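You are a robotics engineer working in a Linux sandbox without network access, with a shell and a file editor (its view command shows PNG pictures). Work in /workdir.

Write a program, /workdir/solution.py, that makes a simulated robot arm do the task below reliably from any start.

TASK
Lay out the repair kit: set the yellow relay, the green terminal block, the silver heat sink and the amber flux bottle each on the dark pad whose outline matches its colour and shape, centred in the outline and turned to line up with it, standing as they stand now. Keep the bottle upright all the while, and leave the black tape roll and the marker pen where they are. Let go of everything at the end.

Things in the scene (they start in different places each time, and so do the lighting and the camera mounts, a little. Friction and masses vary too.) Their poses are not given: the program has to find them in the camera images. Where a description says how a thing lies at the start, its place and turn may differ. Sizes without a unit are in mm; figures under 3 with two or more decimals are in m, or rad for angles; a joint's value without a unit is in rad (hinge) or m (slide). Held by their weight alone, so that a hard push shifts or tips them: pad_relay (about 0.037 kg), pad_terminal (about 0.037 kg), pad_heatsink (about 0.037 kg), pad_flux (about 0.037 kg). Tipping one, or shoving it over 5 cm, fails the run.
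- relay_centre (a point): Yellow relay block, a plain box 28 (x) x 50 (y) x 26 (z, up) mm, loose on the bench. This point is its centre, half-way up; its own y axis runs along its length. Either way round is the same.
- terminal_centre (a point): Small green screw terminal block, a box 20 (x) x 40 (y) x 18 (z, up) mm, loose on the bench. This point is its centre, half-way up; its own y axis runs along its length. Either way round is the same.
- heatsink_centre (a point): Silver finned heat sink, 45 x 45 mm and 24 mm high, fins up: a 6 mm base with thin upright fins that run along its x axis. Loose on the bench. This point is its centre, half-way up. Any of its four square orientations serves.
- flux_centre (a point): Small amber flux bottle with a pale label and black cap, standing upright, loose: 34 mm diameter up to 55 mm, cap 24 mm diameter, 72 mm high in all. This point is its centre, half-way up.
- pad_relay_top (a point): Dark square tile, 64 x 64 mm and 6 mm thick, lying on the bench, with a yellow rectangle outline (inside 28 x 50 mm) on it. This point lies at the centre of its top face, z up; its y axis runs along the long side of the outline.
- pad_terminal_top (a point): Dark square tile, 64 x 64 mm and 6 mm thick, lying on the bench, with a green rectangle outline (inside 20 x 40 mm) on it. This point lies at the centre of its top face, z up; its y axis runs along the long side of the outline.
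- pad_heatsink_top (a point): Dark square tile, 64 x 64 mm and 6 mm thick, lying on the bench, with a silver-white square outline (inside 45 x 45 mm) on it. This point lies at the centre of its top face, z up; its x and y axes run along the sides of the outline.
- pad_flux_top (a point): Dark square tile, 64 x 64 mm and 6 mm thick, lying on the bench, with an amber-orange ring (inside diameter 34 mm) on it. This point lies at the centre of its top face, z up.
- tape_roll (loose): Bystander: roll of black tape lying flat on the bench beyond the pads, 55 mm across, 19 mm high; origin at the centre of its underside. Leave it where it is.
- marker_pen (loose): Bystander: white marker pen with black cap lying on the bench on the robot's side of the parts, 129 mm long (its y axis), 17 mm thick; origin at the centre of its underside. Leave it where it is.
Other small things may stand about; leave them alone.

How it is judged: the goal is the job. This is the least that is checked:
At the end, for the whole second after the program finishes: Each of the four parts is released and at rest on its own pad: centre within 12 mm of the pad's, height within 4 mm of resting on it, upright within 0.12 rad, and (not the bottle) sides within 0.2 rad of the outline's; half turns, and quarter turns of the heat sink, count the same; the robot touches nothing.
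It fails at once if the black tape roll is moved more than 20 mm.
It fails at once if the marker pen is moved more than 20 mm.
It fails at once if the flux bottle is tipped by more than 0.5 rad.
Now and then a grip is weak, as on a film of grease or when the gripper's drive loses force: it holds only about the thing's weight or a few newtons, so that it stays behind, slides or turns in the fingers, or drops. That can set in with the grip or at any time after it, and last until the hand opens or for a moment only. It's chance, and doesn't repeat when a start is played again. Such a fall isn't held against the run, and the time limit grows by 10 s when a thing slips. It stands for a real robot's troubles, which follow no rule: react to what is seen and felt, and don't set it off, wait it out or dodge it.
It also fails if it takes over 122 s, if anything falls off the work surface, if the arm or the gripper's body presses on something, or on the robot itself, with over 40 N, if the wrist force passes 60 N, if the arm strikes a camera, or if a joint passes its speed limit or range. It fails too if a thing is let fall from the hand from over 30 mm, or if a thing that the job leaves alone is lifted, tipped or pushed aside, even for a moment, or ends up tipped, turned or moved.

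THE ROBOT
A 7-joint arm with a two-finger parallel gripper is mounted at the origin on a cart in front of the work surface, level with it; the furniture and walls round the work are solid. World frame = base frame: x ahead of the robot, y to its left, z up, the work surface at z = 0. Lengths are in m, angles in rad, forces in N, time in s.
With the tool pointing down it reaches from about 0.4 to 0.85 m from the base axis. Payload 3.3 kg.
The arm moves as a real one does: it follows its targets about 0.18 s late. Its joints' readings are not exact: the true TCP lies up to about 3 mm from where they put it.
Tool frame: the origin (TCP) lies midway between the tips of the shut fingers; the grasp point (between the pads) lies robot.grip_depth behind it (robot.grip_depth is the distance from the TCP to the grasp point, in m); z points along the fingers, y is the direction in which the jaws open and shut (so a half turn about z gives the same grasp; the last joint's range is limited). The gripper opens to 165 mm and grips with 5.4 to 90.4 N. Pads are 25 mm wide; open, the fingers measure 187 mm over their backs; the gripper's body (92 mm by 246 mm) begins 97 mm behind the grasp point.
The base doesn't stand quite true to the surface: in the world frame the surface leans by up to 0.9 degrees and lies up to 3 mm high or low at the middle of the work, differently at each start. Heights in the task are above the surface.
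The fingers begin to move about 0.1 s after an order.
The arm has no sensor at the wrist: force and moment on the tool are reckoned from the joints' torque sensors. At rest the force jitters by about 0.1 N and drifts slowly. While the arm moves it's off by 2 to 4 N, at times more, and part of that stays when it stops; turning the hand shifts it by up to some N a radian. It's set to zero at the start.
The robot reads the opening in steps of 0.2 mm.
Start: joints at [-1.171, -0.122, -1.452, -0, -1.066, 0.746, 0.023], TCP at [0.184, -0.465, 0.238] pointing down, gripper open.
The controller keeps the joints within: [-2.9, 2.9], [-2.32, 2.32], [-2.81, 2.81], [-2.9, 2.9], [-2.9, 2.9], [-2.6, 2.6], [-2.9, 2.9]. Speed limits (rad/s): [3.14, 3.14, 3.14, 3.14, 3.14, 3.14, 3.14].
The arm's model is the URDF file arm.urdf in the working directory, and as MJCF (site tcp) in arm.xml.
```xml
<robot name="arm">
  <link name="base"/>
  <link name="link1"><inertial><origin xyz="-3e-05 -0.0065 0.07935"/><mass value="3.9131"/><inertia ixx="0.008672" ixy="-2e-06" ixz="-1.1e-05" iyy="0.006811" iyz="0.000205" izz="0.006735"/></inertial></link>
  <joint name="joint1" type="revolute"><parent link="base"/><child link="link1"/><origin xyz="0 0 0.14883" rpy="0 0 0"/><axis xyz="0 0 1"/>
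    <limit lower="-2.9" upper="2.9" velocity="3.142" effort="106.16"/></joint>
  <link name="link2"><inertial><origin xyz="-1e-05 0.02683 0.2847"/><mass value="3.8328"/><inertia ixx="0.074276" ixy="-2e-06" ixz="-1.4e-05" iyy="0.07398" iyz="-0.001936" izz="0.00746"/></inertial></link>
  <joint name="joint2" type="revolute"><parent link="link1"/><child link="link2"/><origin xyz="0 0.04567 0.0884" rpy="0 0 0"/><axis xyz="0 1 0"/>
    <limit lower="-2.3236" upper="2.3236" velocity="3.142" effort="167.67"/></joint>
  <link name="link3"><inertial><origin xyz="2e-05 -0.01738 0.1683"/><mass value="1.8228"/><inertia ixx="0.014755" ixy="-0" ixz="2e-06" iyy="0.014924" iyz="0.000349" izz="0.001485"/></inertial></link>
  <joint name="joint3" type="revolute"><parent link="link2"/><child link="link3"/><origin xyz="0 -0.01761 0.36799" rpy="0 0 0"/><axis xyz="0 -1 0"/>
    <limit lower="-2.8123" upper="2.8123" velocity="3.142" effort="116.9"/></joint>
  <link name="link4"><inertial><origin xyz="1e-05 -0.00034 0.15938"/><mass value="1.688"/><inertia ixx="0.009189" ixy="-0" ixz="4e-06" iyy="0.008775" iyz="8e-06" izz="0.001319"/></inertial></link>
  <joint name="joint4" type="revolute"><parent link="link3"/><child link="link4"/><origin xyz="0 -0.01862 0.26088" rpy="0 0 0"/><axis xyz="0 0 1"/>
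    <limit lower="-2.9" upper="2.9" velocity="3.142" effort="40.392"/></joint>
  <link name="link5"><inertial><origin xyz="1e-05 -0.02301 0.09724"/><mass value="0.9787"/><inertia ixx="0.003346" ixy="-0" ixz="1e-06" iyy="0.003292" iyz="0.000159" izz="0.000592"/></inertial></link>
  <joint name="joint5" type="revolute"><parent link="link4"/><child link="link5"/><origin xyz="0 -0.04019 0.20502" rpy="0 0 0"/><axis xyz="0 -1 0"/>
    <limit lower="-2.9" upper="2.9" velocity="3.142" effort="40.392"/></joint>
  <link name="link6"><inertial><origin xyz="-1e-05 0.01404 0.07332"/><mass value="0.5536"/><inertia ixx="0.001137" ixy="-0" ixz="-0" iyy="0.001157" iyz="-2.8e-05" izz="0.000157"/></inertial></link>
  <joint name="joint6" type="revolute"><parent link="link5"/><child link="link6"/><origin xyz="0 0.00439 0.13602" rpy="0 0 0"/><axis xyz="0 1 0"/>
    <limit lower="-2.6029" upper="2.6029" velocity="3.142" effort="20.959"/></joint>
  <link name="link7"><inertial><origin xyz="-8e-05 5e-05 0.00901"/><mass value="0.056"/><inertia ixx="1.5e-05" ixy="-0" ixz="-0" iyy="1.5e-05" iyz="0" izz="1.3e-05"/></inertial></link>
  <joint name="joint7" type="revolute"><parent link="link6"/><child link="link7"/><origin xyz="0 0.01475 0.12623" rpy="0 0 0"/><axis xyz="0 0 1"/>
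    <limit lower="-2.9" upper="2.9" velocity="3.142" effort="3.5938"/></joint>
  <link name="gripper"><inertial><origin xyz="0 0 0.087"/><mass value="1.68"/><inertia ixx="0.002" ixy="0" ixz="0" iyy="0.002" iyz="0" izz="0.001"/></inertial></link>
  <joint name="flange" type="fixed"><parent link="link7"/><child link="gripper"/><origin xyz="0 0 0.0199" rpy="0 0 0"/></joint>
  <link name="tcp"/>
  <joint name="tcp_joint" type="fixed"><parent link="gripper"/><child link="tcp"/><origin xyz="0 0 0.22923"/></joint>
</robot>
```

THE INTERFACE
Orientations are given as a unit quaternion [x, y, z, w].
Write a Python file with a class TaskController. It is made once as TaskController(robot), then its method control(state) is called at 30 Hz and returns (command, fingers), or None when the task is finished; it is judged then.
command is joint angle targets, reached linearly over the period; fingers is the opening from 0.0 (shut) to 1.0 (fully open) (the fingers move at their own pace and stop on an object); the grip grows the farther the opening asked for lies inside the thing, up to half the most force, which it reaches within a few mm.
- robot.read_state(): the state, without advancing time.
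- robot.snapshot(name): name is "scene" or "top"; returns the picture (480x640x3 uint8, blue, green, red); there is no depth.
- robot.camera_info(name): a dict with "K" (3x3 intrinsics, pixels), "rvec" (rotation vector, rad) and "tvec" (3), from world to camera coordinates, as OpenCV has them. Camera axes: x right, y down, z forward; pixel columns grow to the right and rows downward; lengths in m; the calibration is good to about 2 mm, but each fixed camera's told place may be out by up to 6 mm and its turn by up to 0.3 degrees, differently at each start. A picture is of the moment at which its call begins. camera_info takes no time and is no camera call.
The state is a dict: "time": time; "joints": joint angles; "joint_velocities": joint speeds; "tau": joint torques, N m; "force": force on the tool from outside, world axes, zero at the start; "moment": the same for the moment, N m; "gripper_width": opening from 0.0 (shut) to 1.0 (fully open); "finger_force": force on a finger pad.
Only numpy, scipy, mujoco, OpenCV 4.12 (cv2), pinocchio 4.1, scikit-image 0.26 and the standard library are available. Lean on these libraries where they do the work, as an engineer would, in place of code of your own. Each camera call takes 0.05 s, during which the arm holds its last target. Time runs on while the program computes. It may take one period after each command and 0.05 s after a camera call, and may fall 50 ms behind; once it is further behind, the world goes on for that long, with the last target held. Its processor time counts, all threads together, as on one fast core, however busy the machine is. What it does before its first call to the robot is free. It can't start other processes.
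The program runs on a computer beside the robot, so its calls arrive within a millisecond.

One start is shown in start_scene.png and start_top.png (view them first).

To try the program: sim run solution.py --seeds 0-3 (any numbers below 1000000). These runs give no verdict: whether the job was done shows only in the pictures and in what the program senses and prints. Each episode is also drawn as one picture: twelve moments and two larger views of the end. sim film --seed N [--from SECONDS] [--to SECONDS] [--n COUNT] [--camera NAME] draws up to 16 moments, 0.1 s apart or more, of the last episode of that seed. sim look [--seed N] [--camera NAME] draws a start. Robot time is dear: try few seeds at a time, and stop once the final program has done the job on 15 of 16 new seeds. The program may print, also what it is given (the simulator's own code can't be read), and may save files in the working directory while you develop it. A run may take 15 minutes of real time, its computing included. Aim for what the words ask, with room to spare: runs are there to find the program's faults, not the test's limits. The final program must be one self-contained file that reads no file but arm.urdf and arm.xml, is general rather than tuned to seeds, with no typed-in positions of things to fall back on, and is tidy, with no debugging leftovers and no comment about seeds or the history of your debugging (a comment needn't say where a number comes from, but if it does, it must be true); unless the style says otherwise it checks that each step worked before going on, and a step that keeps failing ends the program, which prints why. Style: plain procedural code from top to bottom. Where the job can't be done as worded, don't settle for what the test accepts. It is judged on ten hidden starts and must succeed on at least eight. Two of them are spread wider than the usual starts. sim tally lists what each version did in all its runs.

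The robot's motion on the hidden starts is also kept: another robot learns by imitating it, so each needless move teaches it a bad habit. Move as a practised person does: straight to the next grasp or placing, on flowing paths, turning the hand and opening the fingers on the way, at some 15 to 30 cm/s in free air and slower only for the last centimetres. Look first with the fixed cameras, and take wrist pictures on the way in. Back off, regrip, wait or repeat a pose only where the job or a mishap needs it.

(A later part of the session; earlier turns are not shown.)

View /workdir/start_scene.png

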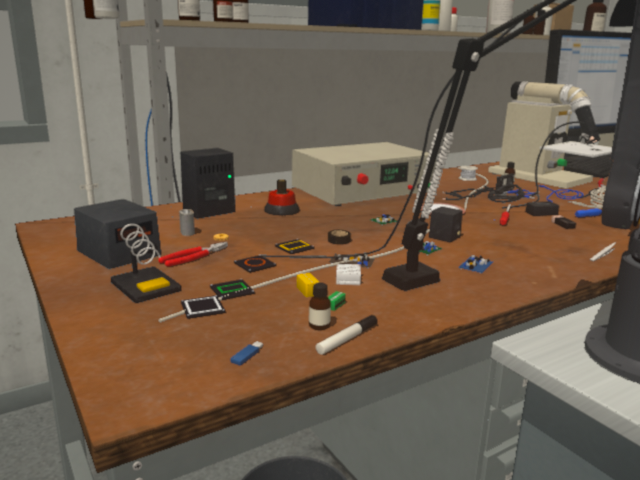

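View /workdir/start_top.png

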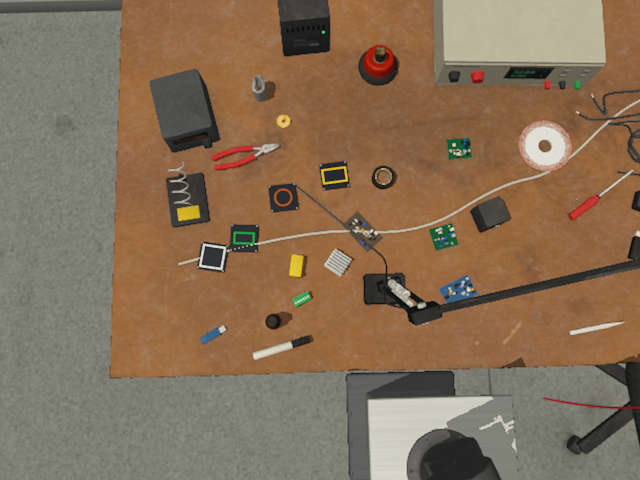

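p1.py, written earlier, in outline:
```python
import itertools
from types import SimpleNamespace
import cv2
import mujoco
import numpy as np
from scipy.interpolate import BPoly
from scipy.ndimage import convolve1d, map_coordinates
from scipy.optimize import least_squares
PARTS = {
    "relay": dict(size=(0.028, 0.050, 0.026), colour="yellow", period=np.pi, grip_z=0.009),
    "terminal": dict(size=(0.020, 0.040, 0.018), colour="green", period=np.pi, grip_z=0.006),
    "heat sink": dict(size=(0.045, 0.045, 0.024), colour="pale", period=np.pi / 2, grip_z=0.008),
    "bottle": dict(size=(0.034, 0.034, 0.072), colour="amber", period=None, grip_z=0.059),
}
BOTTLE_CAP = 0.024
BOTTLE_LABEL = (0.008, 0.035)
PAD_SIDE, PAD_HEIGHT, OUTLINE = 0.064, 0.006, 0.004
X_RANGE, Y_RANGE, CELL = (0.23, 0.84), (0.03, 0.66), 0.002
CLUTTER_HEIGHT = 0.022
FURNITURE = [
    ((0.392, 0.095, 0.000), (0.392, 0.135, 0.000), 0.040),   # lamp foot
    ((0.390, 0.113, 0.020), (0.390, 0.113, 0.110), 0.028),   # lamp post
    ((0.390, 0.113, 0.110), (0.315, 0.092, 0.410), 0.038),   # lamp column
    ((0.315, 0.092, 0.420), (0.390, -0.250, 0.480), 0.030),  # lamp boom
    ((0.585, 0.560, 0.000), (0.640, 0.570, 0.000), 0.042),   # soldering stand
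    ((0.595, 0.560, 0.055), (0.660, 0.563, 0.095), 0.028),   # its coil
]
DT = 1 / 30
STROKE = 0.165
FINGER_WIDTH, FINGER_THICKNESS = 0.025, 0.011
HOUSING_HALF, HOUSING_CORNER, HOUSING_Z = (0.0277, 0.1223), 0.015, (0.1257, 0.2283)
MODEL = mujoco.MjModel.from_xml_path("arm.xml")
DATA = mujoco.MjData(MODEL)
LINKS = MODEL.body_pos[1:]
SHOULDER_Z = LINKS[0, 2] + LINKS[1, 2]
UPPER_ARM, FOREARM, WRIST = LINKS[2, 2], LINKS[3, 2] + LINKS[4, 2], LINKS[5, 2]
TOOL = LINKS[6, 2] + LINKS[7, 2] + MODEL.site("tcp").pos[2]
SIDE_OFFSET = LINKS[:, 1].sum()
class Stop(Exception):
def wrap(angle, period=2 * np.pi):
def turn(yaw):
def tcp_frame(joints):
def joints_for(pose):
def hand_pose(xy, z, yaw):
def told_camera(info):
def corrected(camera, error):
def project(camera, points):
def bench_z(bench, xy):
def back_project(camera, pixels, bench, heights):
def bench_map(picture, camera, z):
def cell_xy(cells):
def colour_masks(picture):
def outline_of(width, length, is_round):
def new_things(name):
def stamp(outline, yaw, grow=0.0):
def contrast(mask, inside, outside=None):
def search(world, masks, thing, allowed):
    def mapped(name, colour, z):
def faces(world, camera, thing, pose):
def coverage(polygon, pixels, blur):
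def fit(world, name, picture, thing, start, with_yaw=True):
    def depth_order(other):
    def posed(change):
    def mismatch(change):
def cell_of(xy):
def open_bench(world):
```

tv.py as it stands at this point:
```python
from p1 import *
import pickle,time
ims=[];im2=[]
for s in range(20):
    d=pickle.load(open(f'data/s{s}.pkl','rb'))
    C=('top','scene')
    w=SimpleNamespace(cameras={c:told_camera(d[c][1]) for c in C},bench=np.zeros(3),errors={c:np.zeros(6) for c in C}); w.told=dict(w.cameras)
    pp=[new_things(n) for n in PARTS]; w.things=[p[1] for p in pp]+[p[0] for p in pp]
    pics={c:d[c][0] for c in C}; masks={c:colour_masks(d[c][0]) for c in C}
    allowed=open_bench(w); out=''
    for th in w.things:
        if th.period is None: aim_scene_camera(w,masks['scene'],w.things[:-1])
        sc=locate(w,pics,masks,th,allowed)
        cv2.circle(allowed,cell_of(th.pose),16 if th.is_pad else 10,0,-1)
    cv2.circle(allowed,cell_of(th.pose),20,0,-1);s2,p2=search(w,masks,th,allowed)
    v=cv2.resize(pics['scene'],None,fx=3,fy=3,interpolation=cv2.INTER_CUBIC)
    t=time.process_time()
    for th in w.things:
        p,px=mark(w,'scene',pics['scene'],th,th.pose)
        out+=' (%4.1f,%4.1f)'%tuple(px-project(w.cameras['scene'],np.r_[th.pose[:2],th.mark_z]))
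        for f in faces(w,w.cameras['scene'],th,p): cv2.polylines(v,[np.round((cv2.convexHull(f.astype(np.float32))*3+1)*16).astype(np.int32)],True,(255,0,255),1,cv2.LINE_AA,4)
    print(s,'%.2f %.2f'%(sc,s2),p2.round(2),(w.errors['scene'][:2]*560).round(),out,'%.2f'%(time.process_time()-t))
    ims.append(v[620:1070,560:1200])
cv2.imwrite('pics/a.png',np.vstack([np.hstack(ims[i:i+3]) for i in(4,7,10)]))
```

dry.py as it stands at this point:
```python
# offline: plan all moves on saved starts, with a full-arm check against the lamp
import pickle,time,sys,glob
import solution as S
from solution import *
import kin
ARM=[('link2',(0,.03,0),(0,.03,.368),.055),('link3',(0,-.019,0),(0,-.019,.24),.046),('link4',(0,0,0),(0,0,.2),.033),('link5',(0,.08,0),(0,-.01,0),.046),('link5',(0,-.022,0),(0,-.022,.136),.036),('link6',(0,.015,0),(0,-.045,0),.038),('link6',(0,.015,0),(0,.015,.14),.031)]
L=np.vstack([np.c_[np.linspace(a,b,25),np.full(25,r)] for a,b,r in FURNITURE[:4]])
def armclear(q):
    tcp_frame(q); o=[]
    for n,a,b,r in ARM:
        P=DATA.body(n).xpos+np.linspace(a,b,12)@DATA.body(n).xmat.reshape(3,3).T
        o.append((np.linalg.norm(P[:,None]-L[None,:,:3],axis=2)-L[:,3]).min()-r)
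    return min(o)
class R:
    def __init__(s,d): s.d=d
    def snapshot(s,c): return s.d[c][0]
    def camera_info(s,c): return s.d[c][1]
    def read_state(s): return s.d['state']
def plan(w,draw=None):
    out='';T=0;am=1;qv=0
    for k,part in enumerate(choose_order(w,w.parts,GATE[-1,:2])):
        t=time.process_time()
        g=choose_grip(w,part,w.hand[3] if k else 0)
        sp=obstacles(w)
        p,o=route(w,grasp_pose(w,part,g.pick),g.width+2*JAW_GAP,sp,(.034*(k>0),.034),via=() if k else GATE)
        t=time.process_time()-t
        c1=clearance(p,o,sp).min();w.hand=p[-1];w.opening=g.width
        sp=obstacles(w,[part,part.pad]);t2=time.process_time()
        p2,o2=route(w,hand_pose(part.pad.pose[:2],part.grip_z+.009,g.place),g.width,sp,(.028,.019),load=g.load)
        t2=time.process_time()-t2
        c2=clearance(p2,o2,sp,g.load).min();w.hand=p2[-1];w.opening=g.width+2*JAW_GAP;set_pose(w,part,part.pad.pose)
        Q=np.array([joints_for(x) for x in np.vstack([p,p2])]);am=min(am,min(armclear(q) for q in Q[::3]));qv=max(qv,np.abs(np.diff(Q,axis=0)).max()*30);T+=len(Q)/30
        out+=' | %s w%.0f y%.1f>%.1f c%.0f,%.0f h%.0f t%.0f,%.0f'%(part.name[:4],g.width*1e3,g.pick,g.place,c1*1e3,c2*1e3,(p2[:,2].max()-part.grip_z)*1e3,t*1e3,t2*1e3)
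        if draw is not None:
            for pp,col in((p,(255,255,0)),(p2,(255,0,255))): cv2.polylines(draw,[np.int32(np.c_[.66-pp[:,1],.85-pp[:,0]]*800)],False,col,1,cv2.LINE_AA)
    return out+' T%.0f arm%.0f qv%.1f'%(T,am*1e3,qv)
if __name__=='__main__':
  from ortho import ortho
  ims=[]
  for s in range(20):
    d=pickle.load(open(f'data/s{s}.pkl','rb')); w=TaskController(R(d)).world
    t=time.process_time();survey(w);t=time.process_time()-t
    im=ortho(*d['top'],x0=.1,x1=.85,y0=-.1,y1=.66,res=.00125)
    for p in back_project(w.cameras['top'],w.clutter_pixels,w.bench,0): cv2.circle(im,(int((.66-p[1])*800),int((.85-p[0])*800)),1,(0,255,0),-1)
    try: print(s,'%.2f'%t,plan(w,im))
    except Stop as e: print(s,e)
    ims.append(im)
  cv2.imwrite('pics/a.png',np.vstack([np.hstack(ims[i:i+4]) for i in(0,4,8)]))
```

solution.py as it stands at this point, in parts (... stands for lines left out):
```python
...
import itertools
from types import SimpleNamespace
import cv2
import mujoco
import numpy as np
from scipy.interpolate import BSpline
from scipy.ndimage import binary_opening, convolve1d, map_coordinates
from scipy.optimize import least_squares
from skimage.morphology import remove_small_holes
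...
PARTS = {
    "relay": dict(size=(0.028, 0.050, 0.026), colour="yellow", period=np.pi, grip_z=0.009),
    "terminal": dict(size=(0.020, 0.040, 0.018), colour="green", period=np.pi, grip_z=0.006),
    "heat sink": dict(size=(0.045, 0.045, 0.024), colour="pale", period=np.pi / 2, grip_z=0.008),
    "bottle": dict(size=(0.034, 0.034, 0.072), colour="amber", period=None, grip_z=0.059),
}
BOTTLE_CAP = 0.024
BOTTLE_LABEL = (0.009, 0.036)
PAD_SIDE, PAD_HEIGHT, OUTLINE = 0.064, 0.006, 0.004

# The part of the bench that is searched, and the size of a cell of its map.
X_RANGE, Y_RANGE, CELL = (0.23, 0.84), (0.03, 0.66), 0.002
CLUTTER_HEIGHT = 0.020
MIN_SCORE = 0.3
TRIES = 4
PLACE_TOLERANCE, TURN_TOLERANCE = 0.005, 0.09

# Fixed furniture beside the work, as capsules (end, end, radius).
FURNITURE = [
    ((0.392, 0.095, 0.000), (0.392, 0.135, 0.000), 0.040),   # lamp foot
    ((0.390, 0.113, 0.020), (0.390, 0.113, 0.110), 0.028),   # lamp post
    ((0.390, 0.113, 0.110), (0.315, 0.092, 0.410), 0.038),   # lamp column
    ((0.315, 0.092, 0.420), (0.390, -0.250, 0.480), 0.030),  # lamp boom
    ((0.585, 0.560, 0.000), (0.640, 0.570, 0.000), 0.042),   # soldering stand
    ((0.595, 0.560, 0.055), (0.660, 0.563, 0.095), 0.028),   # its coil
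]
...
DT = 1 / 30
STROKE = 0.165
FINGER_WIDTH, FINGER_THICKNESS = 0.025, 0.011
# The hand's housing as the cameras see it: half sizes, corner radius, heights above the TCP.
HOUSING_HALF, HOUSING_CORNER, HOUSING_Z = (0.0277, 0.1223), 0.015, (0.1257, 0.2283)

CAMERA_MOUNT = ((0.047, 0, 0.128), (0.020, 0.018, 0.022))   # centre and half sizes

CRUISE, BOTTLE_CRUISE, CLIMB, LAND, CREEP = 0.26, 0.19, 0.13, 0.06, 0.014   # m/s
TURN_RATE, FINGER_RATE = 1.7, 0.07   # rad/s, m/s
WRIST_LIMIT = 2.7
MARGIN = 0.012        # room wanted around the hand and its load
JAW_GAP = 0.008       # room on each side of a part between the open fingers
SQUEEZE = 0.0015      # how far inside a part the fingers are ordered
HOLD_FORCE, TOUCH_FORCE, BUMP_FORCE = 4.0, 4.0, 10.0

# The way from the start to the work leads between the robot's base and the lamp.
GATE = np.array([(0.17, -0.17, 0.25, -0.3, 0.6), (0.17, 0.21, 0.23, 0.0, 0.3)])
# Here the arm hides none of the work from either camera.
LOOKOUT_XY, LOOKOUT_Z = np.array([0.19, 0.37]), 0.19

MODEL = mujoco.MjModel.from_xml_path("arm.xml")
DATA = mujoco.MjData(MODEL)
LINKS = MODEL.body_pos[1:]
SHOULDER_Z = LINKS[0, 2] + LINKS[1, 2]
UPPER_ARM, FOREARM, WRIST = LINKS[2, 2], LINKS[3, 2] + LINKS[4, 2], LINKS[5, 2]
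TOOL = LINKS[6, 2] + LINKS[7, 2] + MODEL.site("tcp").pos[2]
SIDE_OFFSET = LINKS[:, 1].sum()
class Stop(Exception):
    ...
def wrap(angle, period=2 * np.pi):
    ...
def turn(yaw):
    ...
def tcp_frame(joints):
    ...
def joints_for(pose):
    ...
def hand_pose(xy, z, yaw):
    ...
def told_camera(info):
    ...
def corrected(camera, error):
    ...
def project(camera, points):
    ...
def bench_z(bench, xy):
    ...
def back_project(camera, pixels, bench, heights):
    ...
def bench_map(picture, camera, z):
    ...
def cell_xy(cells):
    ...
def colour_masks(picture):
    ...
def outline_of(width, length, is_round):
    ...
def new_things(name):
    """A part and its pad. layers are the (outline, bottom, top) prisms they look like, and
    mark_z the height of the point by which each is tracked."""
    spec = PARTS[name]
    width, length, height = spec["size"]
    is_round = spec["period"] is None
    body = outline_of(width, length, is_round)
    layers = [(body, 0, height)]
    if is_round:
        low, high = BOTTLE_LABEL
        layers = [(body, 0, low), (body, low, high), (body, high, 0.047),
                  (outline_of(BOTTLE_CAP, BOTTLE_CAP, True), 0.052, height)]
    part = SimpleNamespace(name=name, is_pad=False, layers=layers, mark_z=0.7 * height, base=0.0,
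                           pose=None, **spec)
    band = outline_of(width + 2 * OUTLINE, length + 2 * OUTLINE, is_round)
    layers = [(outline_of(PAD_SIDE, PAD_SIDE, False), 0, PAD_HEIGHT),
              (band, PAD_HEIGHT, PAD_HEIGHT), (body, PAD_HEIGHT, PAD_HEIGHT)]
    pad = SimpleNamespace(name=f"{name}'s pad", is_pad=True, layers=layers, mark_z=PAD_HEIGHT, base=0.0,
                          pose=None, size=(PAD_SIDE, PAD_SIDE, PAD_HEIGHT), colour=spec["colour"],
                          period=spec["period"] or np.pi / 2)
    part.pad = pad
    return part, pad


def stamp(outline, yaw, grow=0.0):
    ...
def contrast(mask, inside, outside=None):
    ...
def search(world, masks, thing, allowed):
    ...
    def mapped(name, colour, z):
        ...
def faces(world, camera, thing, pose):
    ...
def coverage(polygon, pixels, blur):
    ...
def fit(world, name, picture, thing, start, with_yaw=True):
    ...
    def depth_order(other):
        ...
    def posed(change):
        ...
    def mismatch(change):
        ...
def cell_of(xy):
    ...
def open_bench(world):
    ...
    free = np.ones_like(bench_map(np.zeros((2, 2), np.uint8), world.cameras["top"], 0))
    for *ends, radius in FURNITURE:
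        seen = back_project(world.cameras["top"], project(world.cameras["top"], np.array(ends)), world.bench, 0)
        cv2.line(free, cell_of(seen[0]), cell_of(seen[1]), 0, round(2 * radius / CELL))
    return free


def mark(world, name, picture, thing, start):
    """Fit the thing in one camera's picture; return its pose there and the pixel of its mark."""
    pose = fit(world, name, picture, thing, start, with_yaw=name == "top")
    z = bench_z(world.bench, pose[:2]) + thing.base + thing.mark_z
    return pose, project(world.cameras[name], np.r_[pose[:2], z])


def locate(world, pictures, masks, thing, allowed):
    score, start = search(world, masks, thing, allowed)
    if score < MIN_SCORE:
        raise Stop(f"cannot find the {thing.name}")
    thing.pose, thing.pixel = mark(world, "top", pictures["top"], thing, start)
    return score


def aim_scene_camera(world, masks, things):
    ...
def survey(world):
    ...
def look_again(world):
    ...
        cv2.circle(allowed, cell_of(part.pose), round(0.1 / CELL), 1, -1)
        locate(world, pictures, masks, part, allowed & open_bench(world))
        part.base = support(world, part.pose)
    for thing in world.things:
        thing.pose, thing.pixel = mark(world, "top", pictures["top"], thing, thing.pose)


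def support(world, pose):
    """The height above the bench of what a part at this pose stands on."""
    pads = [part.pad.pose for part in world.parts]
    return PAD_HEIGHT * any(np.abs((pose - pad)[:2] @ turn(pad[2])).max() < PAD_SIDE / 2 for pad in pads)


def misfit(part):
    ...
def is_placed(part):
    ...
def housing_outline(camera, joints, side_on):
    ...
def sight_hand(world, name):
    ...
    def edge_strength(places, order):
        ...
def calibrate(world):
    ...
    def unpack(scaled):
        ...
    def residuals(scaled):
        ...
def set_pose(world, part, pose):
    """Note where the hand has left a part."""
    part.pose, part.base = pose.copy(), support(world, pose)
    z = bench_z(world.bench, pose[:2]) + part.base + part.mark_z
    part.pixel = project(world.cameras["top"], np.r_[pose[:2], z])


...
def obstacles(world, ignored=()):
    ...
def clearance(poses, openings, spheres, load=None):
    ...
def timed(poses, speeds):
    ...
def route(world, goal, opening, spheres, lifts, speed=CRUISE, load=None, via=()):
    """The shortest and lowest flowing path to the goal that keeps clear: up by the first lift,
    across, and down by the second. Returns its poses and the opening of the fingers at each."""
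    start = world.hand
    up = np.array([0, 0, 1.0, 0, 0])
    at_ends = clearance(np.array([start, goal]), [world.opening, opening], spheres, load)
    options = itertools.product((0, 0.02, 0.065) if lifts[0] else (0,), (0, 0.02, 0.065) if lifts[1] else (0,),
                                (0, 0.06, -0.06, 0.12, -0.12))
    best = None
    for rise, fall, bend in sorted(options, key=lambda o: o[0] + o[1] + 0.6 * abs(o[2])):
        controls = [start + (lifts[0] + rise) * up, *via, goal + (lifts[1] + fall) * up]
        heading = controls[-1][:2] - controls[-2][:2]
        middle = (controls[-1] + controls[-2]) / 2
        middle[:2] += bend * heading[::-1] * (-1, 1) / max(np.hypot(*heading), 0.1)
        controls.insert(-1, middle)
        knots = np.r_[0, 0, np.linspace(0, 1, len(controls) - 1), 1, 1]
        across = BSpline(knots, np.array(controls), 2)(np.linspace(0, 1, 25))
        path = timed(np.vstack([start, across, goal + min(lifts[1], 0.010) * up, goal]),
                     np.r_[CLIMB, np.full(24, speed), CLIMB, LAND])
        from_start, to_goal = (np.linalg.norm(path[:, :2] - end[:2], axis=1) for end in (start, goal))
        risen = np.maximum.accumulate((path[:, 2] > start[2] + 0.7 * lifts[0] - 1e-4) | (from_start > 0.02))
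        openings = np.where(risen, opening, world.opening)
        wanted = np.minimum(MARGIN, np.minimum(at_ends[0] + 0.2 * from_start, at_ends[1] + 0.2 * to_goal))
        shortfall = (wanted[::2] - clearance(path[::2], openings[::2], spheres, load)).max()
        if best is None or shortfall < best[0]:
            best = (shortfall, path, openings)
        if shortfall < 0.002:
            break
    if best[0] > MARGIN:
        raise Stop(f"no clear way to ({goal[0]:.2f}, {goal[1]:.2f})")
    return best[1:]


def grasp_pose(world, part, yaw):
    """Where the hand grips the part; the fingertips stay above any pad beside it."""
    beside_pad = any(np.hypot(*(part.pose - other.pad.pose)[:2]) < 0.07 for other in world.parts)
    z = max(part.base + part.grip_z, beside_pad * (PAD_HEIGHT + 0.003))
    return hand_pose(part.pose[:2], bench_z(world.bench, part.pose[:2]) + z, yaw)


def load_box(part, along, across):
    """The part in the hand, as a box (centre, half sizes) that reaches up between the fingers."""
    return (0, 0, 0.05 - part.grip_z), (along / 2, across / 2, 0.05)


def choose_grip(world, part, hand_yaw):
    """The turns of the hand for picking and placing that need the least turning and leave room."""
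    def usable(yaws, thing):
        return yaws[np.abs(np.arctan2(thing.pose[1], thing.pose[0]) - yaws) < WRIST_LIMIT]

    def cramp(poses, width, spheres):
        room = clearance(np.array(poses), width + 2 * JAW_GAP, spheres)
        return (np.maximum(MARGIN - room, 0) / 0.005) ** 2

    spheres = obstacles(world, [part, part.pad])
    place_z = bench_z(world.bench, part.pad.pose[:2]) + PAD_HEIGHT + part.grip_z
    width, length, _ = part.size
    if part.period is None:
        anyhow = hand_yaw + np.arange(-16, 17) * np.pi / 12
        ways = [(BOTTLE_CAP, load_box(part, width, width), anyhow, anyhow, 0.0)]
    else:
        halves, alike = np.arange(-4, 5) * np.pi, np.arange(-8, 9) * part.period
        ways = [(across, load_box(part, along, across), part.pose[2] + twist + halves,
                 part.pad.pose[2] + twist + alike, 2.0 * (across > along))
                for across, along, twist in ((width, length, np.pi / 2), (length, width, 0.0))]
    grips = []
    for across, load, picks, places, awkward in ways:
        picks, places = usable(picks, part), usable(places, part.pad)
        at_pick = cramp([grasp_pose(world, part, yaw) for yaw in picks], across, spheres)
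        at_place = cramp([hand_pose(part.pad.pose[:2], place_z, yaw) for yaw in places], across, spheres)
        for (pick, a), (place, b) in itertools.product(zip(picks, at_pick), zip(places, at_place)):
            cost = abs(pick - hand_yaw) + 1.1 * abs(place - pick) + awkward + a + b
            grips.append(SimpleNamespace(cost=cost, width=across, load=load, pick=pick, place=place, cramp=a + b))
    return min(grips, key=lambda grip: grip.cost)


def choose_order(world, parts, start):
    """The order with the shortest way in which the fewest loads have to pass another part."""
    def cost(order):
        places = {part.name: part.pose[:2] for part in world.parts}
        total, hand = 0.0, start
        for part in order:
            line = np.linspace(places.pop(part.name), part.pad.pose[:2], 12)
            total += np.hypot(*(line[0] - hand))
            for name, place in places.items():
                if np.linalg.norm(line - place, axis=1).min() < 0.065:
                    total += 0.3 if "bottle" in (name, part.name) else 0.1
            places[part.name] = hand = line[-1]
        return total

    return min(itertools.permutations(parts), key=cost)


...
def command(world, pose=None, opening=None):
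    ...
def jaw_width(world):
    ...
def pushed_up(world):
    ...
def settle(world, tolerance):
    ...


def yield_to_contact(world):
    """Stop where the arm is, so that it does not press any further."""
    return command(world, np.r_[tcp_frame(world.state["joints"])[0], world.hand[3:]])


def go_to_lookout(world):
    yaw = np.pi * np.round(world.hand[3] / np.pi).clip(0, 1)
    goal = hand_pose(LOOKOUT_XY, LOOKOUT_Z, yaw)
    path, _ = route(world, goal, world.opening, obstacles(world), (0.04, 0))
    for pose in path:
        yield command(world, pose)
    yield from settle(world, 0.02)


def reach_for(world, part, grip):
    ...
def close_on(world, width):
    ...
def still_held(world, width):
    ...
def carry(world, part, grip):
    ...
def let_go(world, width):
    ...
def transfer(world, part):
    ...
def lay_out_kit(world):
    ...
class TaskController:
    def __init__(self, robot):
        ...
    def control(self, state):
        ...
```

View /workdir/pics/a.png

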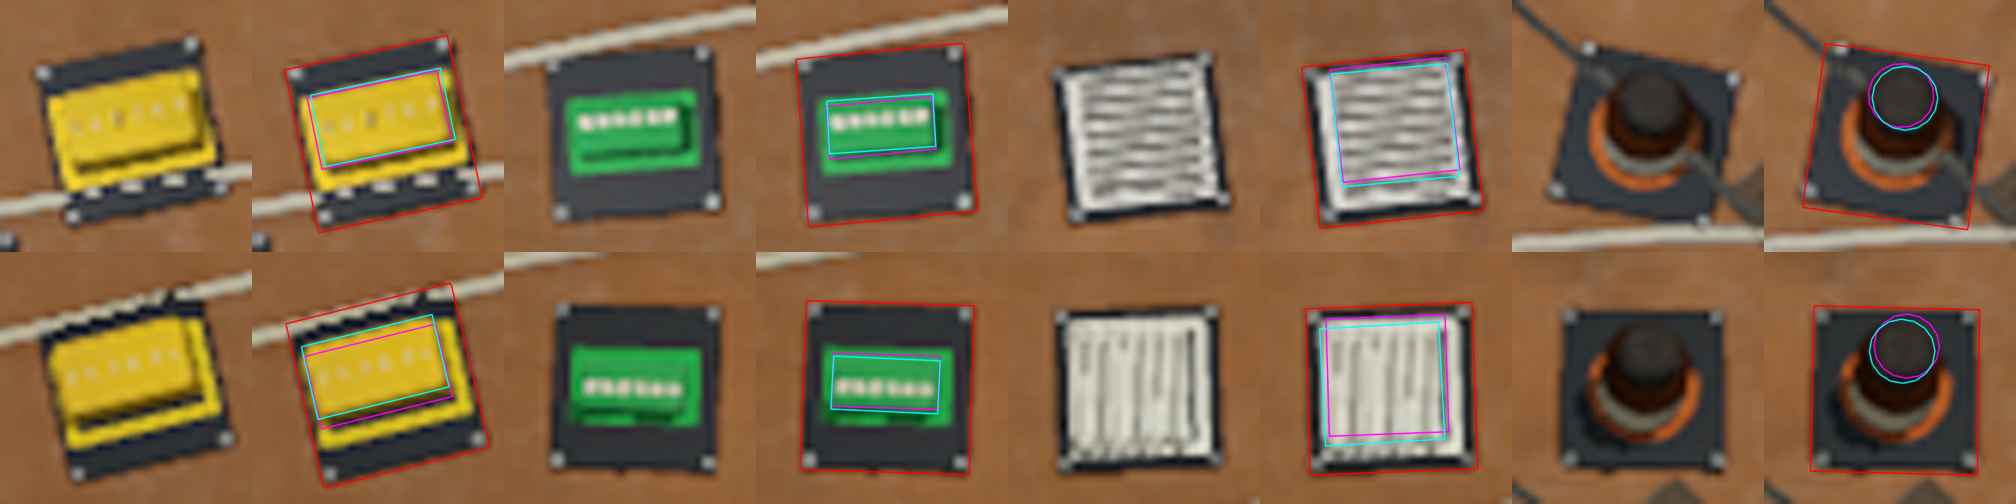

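```bash
cd /workdir; python3 - <<'E'
s=open('solution.py').read()
def rep(a,b):
    global s
    assert s.count(a)==1,(s.count(a),a)
    s=s.replace(a,b)
rep("(0.23, 0.84), (0.03, 0.66)","(0.21, 0.84), (-0.06, 0.66)")
rep("= 0.005, 0.09","= 0.006, 0.1")
rep("0.13, 0.06, 0.014","0.13, 0.055, 0.014")
rep("HOLD_FORCE, TOUCH_FORCE, BUMP_FORCE = 4.0, 4.0, 10.0","HOLD_FORCE, TOUCH_FORCE, BUMP_FORCE = 10.0, 4.0, 10.0   # N\nWIDTH_TOLERANCE = 0.004\nHAND_LIFT, LOAD_LIFT = 0.034, 0.028   # least height over a grip at which the hand travels")
rep("""# Here the arm hides none of the work from either camera.
LOOKOUT_XY, LOOKOUT_Z = np.array([0.19, 0.37]), 0.19
""","""# This far short of the nearest part, and at this y and z, the arm hides none of the work.
LOOKOUT_BACK, LOOKOUT_Y, LOOKOUT_Z = 0.21, 0.38, 0.18
""")
rep("pose=None, **spec)","pose=None, tries=0, **spec)")
rep("""(0, 0.02, 0.065) if lifts[0] else (0,), (0, 0.02, 0.065) if lifts[1] else (0,),
                                (0, 0.06, -0.06, 0.12, -0.12))""","""(0, 0.02, 0.065), (0, 0.02, 0.065), (0, 0.06, -0.06, 0.12, -0.12))""")
rep("min(lifts[1], 0.010)","min(lifts[1], 0.012)")
rep("""                if np.linalg.norm(line - place, axis=1).min() < 0.065:
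                    total += 0.3 if "bottle" in (name, part.name) else 0.1
""","""                gaps = np.linalg.norm(line - place, axis=1)
                if gaps.min() < 0.065:
                    total += 0.3 if "bottle" in (name, part.name) else 0.1
                if gaps[-1] < 0.055:
                    total += 10
""")
rep('''    """The order with the shortest way in which the fewest loads have to pass another part."""''','''    """The order with the shortest way in which no pad is blocked and few loads pass another part."""''')
rep('''def support(world, pose):''','''def still_there(world, part):
    """Whether the scene camera, which sees under the hand, finds the part where it was."""
    _, seen = mark(world, "scene", world.robot.snapshot("scene"), part, part.pose)
    return np.linalg.norm(seen - mark_pixel(world, "scene", part, part.pose)) < 2.5


def support(world, pose):''')
rep('''def mark(world, name, picture, thing, start):''','''def mark_pixel(world, name, thing, pose):
    z = bench_z(world.bench, pose[:2]) + thing.base + thing.mark_z
    return project(world.cameras[name], np.r_[pose[:2], z])


def mark(world, name, picture, thing, start):''')
rep('''    z = bench_z(world.bench, pose[:2]) + thing.base + thing.mark_z
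    return pose, project(world.cameras[name], np.r_[pose[:2], z])''','''    return pose, mark_pixel(world, name, thing, pose)''')
rep('''    z = bench_z(world.bench, pose[:2]) + part.base + part.mark_z
    part.pixel = project(world.cameras["top"], np.r_[pose[:2], z])''','''    part.pixel = mark_pixel(world, "top", part, pose)''')
rep(", place=place, cramp=a + b)",", place=place)")
rep("    return score\n","")
a=s.index('def go_to_lookout'); b=s.index('class TaskController')
s=s[:a]+'''def before_gate(world):
    return world.hand[1] < GATE[0, 1]


def go_to_lookout(world):
    """Draw the hand back, out of the cameras' way."""
    x = np.clip(min(part.pose[0] for part in world.parts) - LOOKOUT_BACK, 0.10, 0.24)
    goal = hand_pose(np.array([x, LOOKOUT_Y]), LOOKOUT_Z, world.hand[3])
    path, _ = route(world, goal, world.opening, obstacles(world), (HAND_LIFT, 0))
    for pose in path:
        yield command(world, pose)
    yield from settle(world, 0.01)


def reach_for(world, part, grip):
    """Bring the open fingers down around the part. The first time, the cameras are calibrated
    on the way in and the end of the path is corrected. False if the fingers meet something."""
    first = before_gate(world)
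    goal = grasp_pose(world, part, grip.pick)
    spheres = obstacles(world)
    # Only a hand that is down among the things has to rise first.
    hemmed_in = clearance(world.hand[None], world.opening, spheres)[0] < MARGIN
    lifts = (0, HAND_LIFT + 0.012) if first else (HAND_LIFT * hemmed_in, HAND_LIFT)
    path, openings = route(world, goal, grip.width + 2 * JAW_GAP, spheres, lifts, via=GATE if first else ())
    for step in range(len(path)):
        to_go = len(path) - step
        if first and to_go == 32:
            sight_hand(world, "scene")
        if first and to_go == 27:
            sight_hand(world, "top")
        if first and to_go == 25:
            calibrate(world)
            blend = 0.5 - 0.5 * np.cos(np.pi * np.minimum(np.arange(to_go) / 10, 1))
            path[step:] += blend[:, None] * (grasp_pose(world, part, grip.pick) - goal)
        if to_go < 15 and pushed_up(world) > BUMP_FORCE:
            yield yield_to_contact(world)
            return False
        yield command(world, path[step], openings[step])
    yield from settle(world, 0.004)
    return True


def close_on(world, width):
    """Close the fingers gently on something of about the given width. While they close, the
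    hand stands still, which is a good moment to refine the calibration."""
    while world.opening > width - SQUEEZE:
        yield command(world, opening=max(world.opening - FINGER_RATE * DT, width - SQUEEZE))
    for name in world.cameras:
        sight_hand(world, name)
        yield command(world)
    calibrate(world)
    for _ in range(12):
        yield command(world, opening=jaw_width(world) - SQUEEZE)
        if world.state["finger_force"] > HOLD_FORCE or jaw_width(world) < width - WIDTH_TOLERANCE:
            return


def pick_up(world, part, grip):
    """Grip the part between the open fingers. Returns what went wrong, if anything."""
    for _ in range(2):
        yield from close_on(world, grip.width)
        if abs(jaw_width(world) - grip.width) > WIDTH_TOLERANCE:
            return "the fingers did not find it"
        if world.state["finger_force"] > HOLD_FORCE:
            if part.period and abs(jaw_width(world) - part.size[2]) < 0.0008:
                yield from let_go(world, grip.width)
                raise Stop(f"the {part.name} lies on its side and cannot be stood up")
            return None
        report(world, part, "the grip is weak")
        yield from let_go(world, grip.width)
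    return "no firm grip"


def still_held(world, width):
    """If the grip fades the fingers close further: they either hold again or find nothing."""
    if world.state["finger_force"] < HOLD_FORCE:
        world.opening = width - 2 * WIDTH_TOLERANCE
    return jaw_width(world) > width - WIDTH_TOLERANCE


def carry(world, part, grip):
    """Carry the gripped part to its pad and lower it until it touches. Returns what went
    wrong, if anything."""
    width = jaw_width(world)
    origin = tcp_frame(world.state["joints"])[0]
    # The jaws have centred the part between them, but not along them.
    along = (part.pose[:2] - origin[:2]) @ turn(grip.pick)[:, 0]
    height = origin[2] - bench_z(world.bench, part.pose[:2]) - part.base
    set_pose(world, part, np.r_[origin[:2] + along * turn(grip.pick)[:, 0], part.pose[2]])
    xy = part.pad.pose[:2] - along * turn(grip.place)[:, 0]
    # The path ends just above the pad; from there the hand creeps down until it feels it.
    above, below = 0.003, 0.005
    goal = hand_pose(xy, bench_z(world.bench, xy) + PAD_HEIGHT + height + above, grip.place)
    path, _ = route(world, goal, world.opening, obstacles(world, [part, part.pad]),
                    (LOAD_LIFT, LOAD_LIFT - PAD_HEIGHT - above), CRUISE if part.period else BOTTLE_CRUISE, grip.load)
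    creep = np.arange(0, above + below, CREEP * DT)
    path = np.vstack([path, np.tile(goal, (len(creep) - 5, 1))])
    path[-len(creep):, 2] -= creep
    for pose in path:
        where = tcp_frame(world.state["joints"])[0]
        if not still_held(world, width):
            if np.hypot(*(where - origin)[:2]) < 0.03:
                return LEFT_BEHIND
            set_pose(world, part, np.r_[where[:2], part.pose[2] + pose[3] - grip.pick])
            return "it slipped out of the fingers"
        if np.hypot(*(pose[:2] - xy)) < 0.004 and pushed_up(world) > TOUCH_FORCE:
            yield yield_to_contact(world)
            break
        yield command(world, pose)
    else:
        report(world, part, "no touch felt on the pad")
    set_pose(world, part, part.pad.pose)
    return None


def let_go(world, width):
    """Open the fingers and wait until they are off the part."""
    for _ in range(30):
        yield command(world, opening=width + 2 * JAW_GAP)
        if jaw_width(world) > width + JAW_GAP:
            return
    raise Stop("the fingers do not open")


def report(world, part, trouble):
    print(f"{world.state['time']:.1f} s, {part.name}: {trouble}")


def transfer(world, part):
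    """Move a part to its pad. False if a mishap calls for a fresh look from above."""
    while part.tries < TRIES:
        part.tries += 1
        grip = choose_grip(world, part, GATE[-1, 3] if before_gate(world) else world.hand[3])
        if not (yield from reach_for(world, part, grip)):
            report(world, part, "the fingers met something on the way down")
            return False
        trouble = (yield from pick_up(world, part, grip)) or (yield from carry(world, part, grip))
        yield from let_go(world, grip.width)
        if not trouble:
            return True
        report(world, part, trouble)
        if trouble != LEFT_BEHIND or not still_there(world, part):
            return False
    raise Stop(f"the {part.name} is not on its pad after {TRIES} tries")


def lay_out_kit(world):
    """The whole job: each round moves the parts that are not seen on their pads."""
    survey(world)
    while waiting := [part for part in world.parts if not is_placed(part)]:
        for part in choose_order(world, waiting, GATE[-1, :2] if before_gate(world) else world.hand[:2]):
            if not (yield from transfer(world, part)):
                break
        yield from go_to_lookout(world)
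        look_again(world)
    for part in world.parts:
        distance, angle = misfit(part)
        print(f"{part.name}: on its pad, seen {1000 * distance:.1f} mm off centre and {angle:.2f} rad out of line")


'''+s[b:]
rep("TRIES = 4\n",'TRIES = 4\nLEFT_BEHIND = "it stayed behind as the hand rose"\n')
open('solution.py','w').write(s)
E
sed -i 's/from p1 import/from solution import/' tv.py
cat > margins.py <<'E'
from dry import *
np.set_printoptions(precision=2,suppress=True,linewidth=200)
A=[];B=[]
for s in range(20):
    d=pickle.load(open(f'data/s{s}.pkl','rb')); w=TaskController(R(d)).world; survey(w)
    masks={c:colour_masks(d[c][0]) for c in w.cameras};al=open_bench(w);a=[];b=[]
    for th in w.things:
        a.append(search(w,masks,th,al)[0]);a2=al.copy();cv2.circle(a2,cell_of(th.pose),20,0,-1);b.append(search(w,masks,th,a2)[0])
        cv2.circle(al, cell_of(th.pose), round(max(th.size[:2]) / 2 / CELL), 0, -1)
    A.append(a);B.append(b)
A=np.array(A);B=np.array(B);print(A.min(0),B.max(0),(A-B).min(0))
E
cat > stress.py <<'E'
from dry import *
import re
rng=np.random.default_rng(0);d=pickle.load(open('data/s4.pkl','rb'));bad=0;C=[];A=[];T=[]
for it in range(200):
    w=TaskController(R(d)).world
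    if it==0: survey(w);cp=w.clutter_pixels;cl=back_project(w.cameras['top'],cp,w.bench,0)[:,:2]
    w.clutter_pixels=cp;P=[]
    F=np.vstack([np.linspace(a,b,5)[:,:2] for a,b,r in FURNITURE if a[2]==0])
    for th in w.things:
        while True:
            r,az=(rng.uniform(.49,.77),rng.uniform(.08,.98)) if th.is_pad else (rng.uniform(.41,.72),rng.uniform(.38,1.0))
            p=r*np.array([np.cos(az),np.sin(az)])
            if all(np.hypot(*(p-q))>.075 for q in P) and np.linalg.norm(cl-p,axis=1).min()>.045 and np.linalg.norm(F-p,axis=1).min()>.07: break
        P.append(p);th.pose=np.r_[p,rng.uniform(-.5,.5) if th.is_pad else rng.uniform(0,3.14)];th.pixel=mark_pixel(w,'top',th,th.pose)
    try:
        o=plan(w);c=min(int(x) for m in re.findall(r' c(-?\d+),(-?\d+)',o) for x in m);C.append(c);A.append(int(re.search(r'arm(-?\d+)',o)[1]));T.append(max(int(x) for x in re.findall(r' t(\d+),',o)))
        if c<2 or A[-1]<10: print(it,o,np.round(P[4:],2).tolist())
    except Stop as e: bad+=1;print(it,e)
print(bad,np.percentile(C,[0,2,10,50]),np.percentile(A,[0,2,10,50]),np.percentile(T,[50,90,100]))
E
export OMP_NUM_THREADS=1; python3 margins.py; python3 stress.py
```

```text
[0.65 0.73 0.65 0.75 0.94 0.62 0.85 0.73] [0.24 0.42 0.41 0.4  0.61 0.67 0.45 0.72] [0.46 0.36 0.29 0.36 0.35 0.02 0.44 0.12]
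23  | bott w24 y0.0>0.0 c8,22 h28 t4,1 | rela w28 y1.3>1.7 c8,30 h28 t3,1 | term w40 y2.0>0.0 c0,5 h48 t3,4 | heat w45 y-0.7>-0.0 c8,14 h45 t3,1 T17 arm47 qv1.9 [[0.55, 0.36], [0.39, 0.24], [0.59, 0.26], [0.32, 0.41]]
31  | bott w24 y0.3>0.3 c1,24 h28 t51,1 | heat w45 y2.2>2.7 c8,10 h28 t3,8 | term w20 y2.4>1.6 c8,41 h28 t3,1 | rela w28 y2.5>1.8 c8,23 h28 t3,1 T17 arm16 qv2.0 [[0.32, 0.37], [0.51, 0.34], [0.36, 0.21], [0.45, 0.2]]
32 no clear way to (0.66, 0.30)
33 no clear way to (0.46, 0.20)
41 no clear way to (0.46, 0.21)
48 no clear way to (0.36, 0.27)
51 no clear way to (0.32, 0.28)
60  | heat w45 y0.4>1.2 c8,13 h44 t6,1 | bott w24 y1.2>1.2 c8,22 h28 t4,1 | term w40 y0.9>-0.3 c-7,-7 h28 t3,1 | rela w28 y0.3>1.7 c8,15 h28 t3,1 T17 arm15 qv1.8 [[0.46, 0.22], [0.36, 0.2], [0.36, 0.29], [0.48, 0.36]]
61  | bott w24 y0.0>0.0 c8,15 h28 t5,1 | rela w50 y1.1>-0.0 c1,8 h28 t3,1 | term w20 y-1.1>-1.5 c6,6 h28 t3,1 | heat w45 y-1.0>-1.5 c8,26 h28 t3,1 T17 arm53 qv1.5 [[0.41, 0.24], [0.53, 0.47], [0.33, 0.26], [0.38, 0.45]]
72 no clear way to (0.37, 0.21)
89  | bott w24 y0.0>0.0 c-0,14 h28 t53,1 | term w20 y1.3>1.3 c8,38 h28 t4,1 | rela w28 y0.0>1.4 c8,19 h28 t3,1 | heat w45 y0.7>1.2 c8,16 h48 t3,3 T18 arm79 qv2.0 [[0.41, 0.42], [0.5, 0.45], [0.36, 0.33], [0.46, 0.21]]
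96  | term w20 y0.2>1.1 c8,9 h28 t8,1 | rela w28 y0.1>1.4 c8,23 h28 t3,1 | bott w24 y1.4>1.4 c8,21 h46 t4,2 | heat w45 y2.2>1.9 c1,8 h28 t30,1 T19 arm22 qv2.0 [[0.59, 0.32], [0.48, 0.34], [0.37, 0.21], [0.43, 0.54]]
119 no clear way to (0.34, 0.22)
131 no clear way to (0.60, 0.10)
139 no clear way to (0.43, 0.19)
153 no clear way to (0.35, 0.29)
158  | rela w28 y-0.8>-1.5 c-1,-1 h28 t7,26 | term w20 y-0.7>-1.4 c8,14 h28 t3,1 | heat w45 y-1.3>-1.7 c8,31 h28 t2,1 | bott w24 y-1.7>-1.7 c8,22 h47 t3,3 T19 arm33 qv1.5 [[0.38, 0.21], [0.56, 0.43], [0.41, 0.41], [0.37, 0.54]]
165 no clear way to (0.49, 0.05)
182 no clear way to (0.49, 0.06)
184 no clear way to (0.52, 0.06)
13 [-7.    0.72  4.6   8.  ] [15. 22. 35. 51.] [ 4. 15. 61.]
```

```bash
cd /workdir; python3 - <<'E'
s=open('solution.py').read()
def rep(a,b):
    global s
    assert s.count(a)==1,(s.count(a),a)
    s=s.replace(a,b)
a=s.index('def route'); b=s.index('def grasp_pose')
s=s[:a]+'''def route(start, goal, openings, spheres, lifts, speed=CRUISE, load=None, via=()):
    """The shortest and lowest flowing path that keeps clear: up by the first lift, across, and
    down by the second. Returns its poses, the opening of the fingers at each, and its shortfall:
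    how much less room than wanted it leaves."""
    up = np.array([0, 0, 1.0, 0, 0])
    at_ends = clearance(np.array([start, goal]), openings, spheres, load)
    # More height at either end, a bend to one side, and turning the hand late or early.
    options = [(*more, bend, 0.5) for more in itertools.product((0, 0.02, 0.065), repeat=2) for bend in (0, 0.06, -0.06)]
    options += itertools.product([0.02], [0.02], (0.12, -0.12, 0.22, -0.22), (0.5, 0, 1))
    best = None
    for rise, fall, bend, turned in sorted(options, key=lambda o: o[0] + o[1] + 0.6 * abs(o[2])):
        controls = [start + (lifts[0] + rise) * up, *via, goal + (lifts[1] + fall) * up]
        leg = controls[-1] - controls[-2]
        middle = controls[-2] + leg * (0.5, 0.5, 0.5, turned, 0.5)
        middle[:2] += bend * np.array([-leg[1], leg[0]]) / max(np.hypot(*leg[:2]), 0.1)
        controls.insert(-1, middle)
        knots = np.r_[0, 0, np.linspace(0, 1, len(controls) - 1), 1, 1]
        across = BSpline(knots, np.array(controls), 2)(np.linspace(0, 1, 25))
        if np.hypot(*across[:, :2].T).min() < NEAREST_REACH:
            continue
        path = timed(np.vstack([start, across, goal + min(lifts[1], 0.012) * up, goal]),
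                     np.r_[CLIMB, np.full(24, speed), CLIMB, LAND])
        from_start, to_goal = (np.linalg.norm(path[:, :2] - end[:2], axis=1) for end in (start, goal))
        risen = np.maximum.accumulate((path[:, 2] > start[2] + 0.7 * lifts[0] - 1e-4) | (from_start > 0.02))
        widths = np.where(risen, openings[1], openings[0])
        wanted = np.minimum(MARGIN, np.minimum(at_ends[0] + 0.2 * from_start, at_ends[1] + 0.2 * to_goal))
        shortfall = (wanted[::2] - clearance(path[::2], widths[::2], spheres, load)).max()
        if best is None or shortfall < best.shortfall:
            best = SimpleNamespace(poses=path, openings=widths, shortfall=shortfall)
        if shortfall < 0.002:
            break
    return best


def checked(way):
    if way.shortfall > MARGIN:
        raise Stop(f"no clear way to ({way.poses[-1, 0]:.2f}, {way.poses[-1, 1]:.2f})")
    return way


def before_gate(world):
    return world.hand[1] < GATE[0, 1]


def way_to_part(world, part, grip):
    spheres = obstacles(world)
    goal, openings = grasp_pose(world, part, grip.pick), (world.opening, grip.width + 2 * JAW_GAP)
    if before_gate(world):
        return route(world.hand, goal, openings, spheres, (0, HAND_LIFT + 0.012), via=GATE)
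    # Only a hand that is down among the things has to rise first.
    hemmed_in = clearance(world.hand[None], world.opening, spheres)[0] < MARGIN
    return route(world.hand, goal, openings, spheres, (HAND_LIFT * hemmed_in, HAND_LIFT))


def way_to_pad(world, part, grip, start):
    """The way of the hand that grips the part at start; it ends with the part just above its pad."""
    # The jaws centre the part between them, but not along them.
    along = (part.pose[:2] - start[:2]) @ turn(grip.pick)[:, 0]
    height = start[2] - bench_z(world.bench, part.pose[:2]) - part.base
    xy = part.pad.pose[:2] - along * turn(grip.place)[:, 0]
    goal = hand_pose(xy, bench_z(world.bench, xy) + PAD_HEIGHT + height + HOVER, grip.place)
    return route(start, goal, (grip.width, grip.width), obstacles(world, [part, part.pad]),
                 (LOAD_LIFT, LOAD_LIFT - PAD_HEIGHT - HOVER), CRUISE if part.period else BOTTLE_CRUISE, grip.load)


'''+s[b:]
rep('''def before_gate(world):
    return world.hand[1] < GATE[0, 1]


def go_to''','def go_to')
rep("def choose_grip(world, part, hand_yaw):","def choose_grip(world, part):")
rep('''    def cramp(poses, width, spheres):
        room = clearance(np.array(poses), width + 2 * JAW_GAP, spheres)
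        return (np.maximum(MARGIN - room, 0) / 0.005) ** 2

''','''    def penalty(shortfall):
        return (np.maximum(shortfall, 0) / 0.005) ** 2

    def cramp(poses, width):
        return penalty(MARGIN - clearance(np.array(poses), width + 2 * JAW_GAP, spheres))

    hand_yaw = GATE[-1, 3] if before_gate(world) else world.hand[3]
''')
rep("picks], across, spheres)","picks], across)");rep("places], across, spheres)","places], across)")
rep("np.arange(-16, 17) * np.pi / 12","np.arange(-12, 13) * np.pi / 9")
rep('''    return min(grips, key=lambda grip: grip.cost)
''','''    best = None
    for grip in sorted(grips, key=lambda grip: grip.cost)[:8]:
        if best and grip.cost >= best.cost:
            break
        way = way_to_part(world, part, grip)
        onward = way_to_pad(world, part, grip, way.poses[-1])
        grip.cost += penalty(way.shortfall - 0.002) + penalty(onward.shortfall - 0.002)
        if best is None or grip.cost < best.cost:
            best = grip
    return best
''')
rep('''    path, _ = route(world, goal, world.opening, obstacles(world), (HAND_LIFT, 0))
    for pose in path:''','''    way = route(world.hand, goal, (world.opening, world.opening), obstacles(world), (HAND_LIFT, 0))
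    for pose in checked(way).poses:''')
a=s.index('    goal = grasp_pose(world, part, grip.pick)\n    spheres'); b=s.index('    for step in range(len(path))')
s=s[:a]+'''    way = checked(way_to_part(world, part, grip))
    path = way.poses
'''+s[b:]
rep("grip.pick) - goal)","grip.pick) - path[-1])");rep("path[step], openings[step]","path[step], way.openings[step]")
a=s.index('    origin = tcp_frame'); b=s.index('    path = np.vstack([path, np.tile')
s=s[:a]+'''    origin = world.hand
    path = checked(way_to_pad(world, part, grip, origin)).poses
    # From just above the pad the hand creeps down until it feels it.
    goal = path[-1]
    creep = np.arange(0, HOVER + OVERTRAVEL, CREEP * DT)
'''+s[b:]
rep("(where - origin)[:2]","(where[:2] - origin[:2])");rep("(pose[:2] - xy)","(pose - goal)[:2]")
rep("choose_grip(world, part, GATE[-1, 3] if before_gate(world) else world.hand[3])","choose_grip(world, part)")
rep("WRIST_LIMIT = 2.7\n","WRIST_LIMIT = 2.7\nNEAREST_REACH = 0.16\n")
rep("WIDTH_TOLERANCE = 0.004\n","WIDTH_TOLERANCE = 0.004\nHOVER, OVERTRAVEL = 0.003, 0.005   # a pad is felt for from this far above to this far below\n")
open('solution.py','w').write(s)
d=open('dry.py').read()
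a=d.index("        g=choose_grip");b=d.index("        t=time.process_time()-t")
d=d[:a]+"        g=choose_grip(w,part);sp=obstacles(w);y=checked(way_to_part(w,part,g));p,o=y.poses,y.openings\n"+d[b:]
a=d.index("        p2,o2=route");b=d.index("        t2=time.process_time()-t2")
d=d[:a]+"        y=checked(way_to_pad(w,part,g,w.hand));p2,o2=y.poses,y.openings\n"+d[b:]
open('dry.py','w').write(d)
E
export OMP_NUM_THREADS=1; python3 stress.py; sed -i 's/b.append(search(w,masks,th,a2)\[0\])/z=search(w,masks,th,a2);b.append(z[0]);z[0]>.58 and th.name!="relay" and print(s,th.name,round(a[-1],2),round(z[0],2),z[1])/' margins.py; python3 margins.py
```

```text
23  | bott w24 y0.0>0.0 c8,22 h28 t7,1 | rela w28 y1.3>1.7 c8,30 h28 t6,1 | term w40 y2.0>0.0 c0,5 h48 t9,4 | heat w45 y-0.7>-0.0 c8,14 h45 t7,2 T17 arm47 qv1.9 [[0.55, 0.36], [0.39, 0.24], [0.59, 0.26], [0.32, 0.41]]
60  | heat w45 y0.4>1.2 c8,13 h44 t12,2 | bott w24 y1.2>1.2 c8,22 h28 t8,1 | term w40 y0.9>-0.3 c-7,-7 h28 t6,1 | rela w28 y0.3>1.7 c8,15 h28 t7,1 T18 arm15 qv1.8 [[0.46, 0.22], [0.36, 0.2], [0.36, 0.29], [0.48, 0.36]]
61  | bott w24 y0.0>0.0 c8,15 h28 t8,1 | rela w50 y1.1>-0.0 c1,8 h28 t7,1 | term w20 y-1.1>-1.5 c6,6 h28 t6,1 | heat w45 y-1.0>-1.5 c8,26 h28 t6,1 T17 arm53 qv1.5 [[0.41, 0.24], [0.53, 0.47], [0.33, 0.26], [0.38, 0.45]]
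139  | heat w45 y0.4>0.1 c2,1 h45 t70,2 | term w20 y-0.9>-1.3 c8,13 h28 t7,1 | rela w28 y0.7>1.2 c8,13 h28 t7,1 | bott w24 y1.2>1.2 c8,41 h28 t7,1 T17 arm46 qv2.0 [[0.43, 0.37], [0.37, 0.47], [0.43, 0.19], [0.59, 0.29]]
158  | rela w28 y-0.8>-1.5 c-2,-2 h48 t79,24 | term w20 y-0.7>-1.4 c8,14 h28 t8,1 | heat w45 y-1.3>-1.7 c8,31 h28 t6,1 | bott w24 y-1.7>-1.7 c8,22 h47 t10,4 T21 arm33 qv1.5 [[0.38, 0.21], [0.56, 0.43], [0.41, 0.41], [0.37, 0.54]]
0 [-7.  1.  5.  8.] [15.   21.96 33.   51.5 ] [ 12.   54.3 155. ]
0 terminal 0.72 0.59 [ 0.52 -0.02  0.31]
1 terminal 0.68 0.67 [ 0.72 -0.06  0.  ]
4 bottle 0.82 0.63 [ 0.48 -0.01  0.  ]
5 terminal 0.71 0.59 [ 0.52 -0.02  0.31]
8 terminal 0.71 0.59 [ 0.52 -0.02  0.31]
9 terminal 0.73 0.58 [ 0.53 -0.02  0.31]
9 bottle 0.82 0.62 [ 0.49 -0.02  0.  ]
10 terminal 0.67 0.59 [ 0.52 -0.01  0.31]
11 terminal 0.71 0.6 [ 0.51 -0.02  0.31]
11 bottle 0.81 0.68 [ 0.48 -0.02  0.  ]
12 bottle 0.83 0.72 [ 0.49 -0.02  0.  ]
16 terminal 0.72 0.6 [ 0.52 -0.02  0.31]
18 terminal 0.71 0.59 [ 0.52 -0.01  0.31]
19 terminal 0.71 0.6 [ 0.52 -0.01  0.31]
19 bottle 0.74 0.6 [ 0.48 -0.01  0.  ]
[0.65 0.73 0.65 0.75 0.94 0.62 0.85 0.73] [0.24 0.42 0.41 0.4  0.61 0.67 0.45 0.72] [0.46 0.36 0.29 0.36 0.35 0.02 0.44 0.12]
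```

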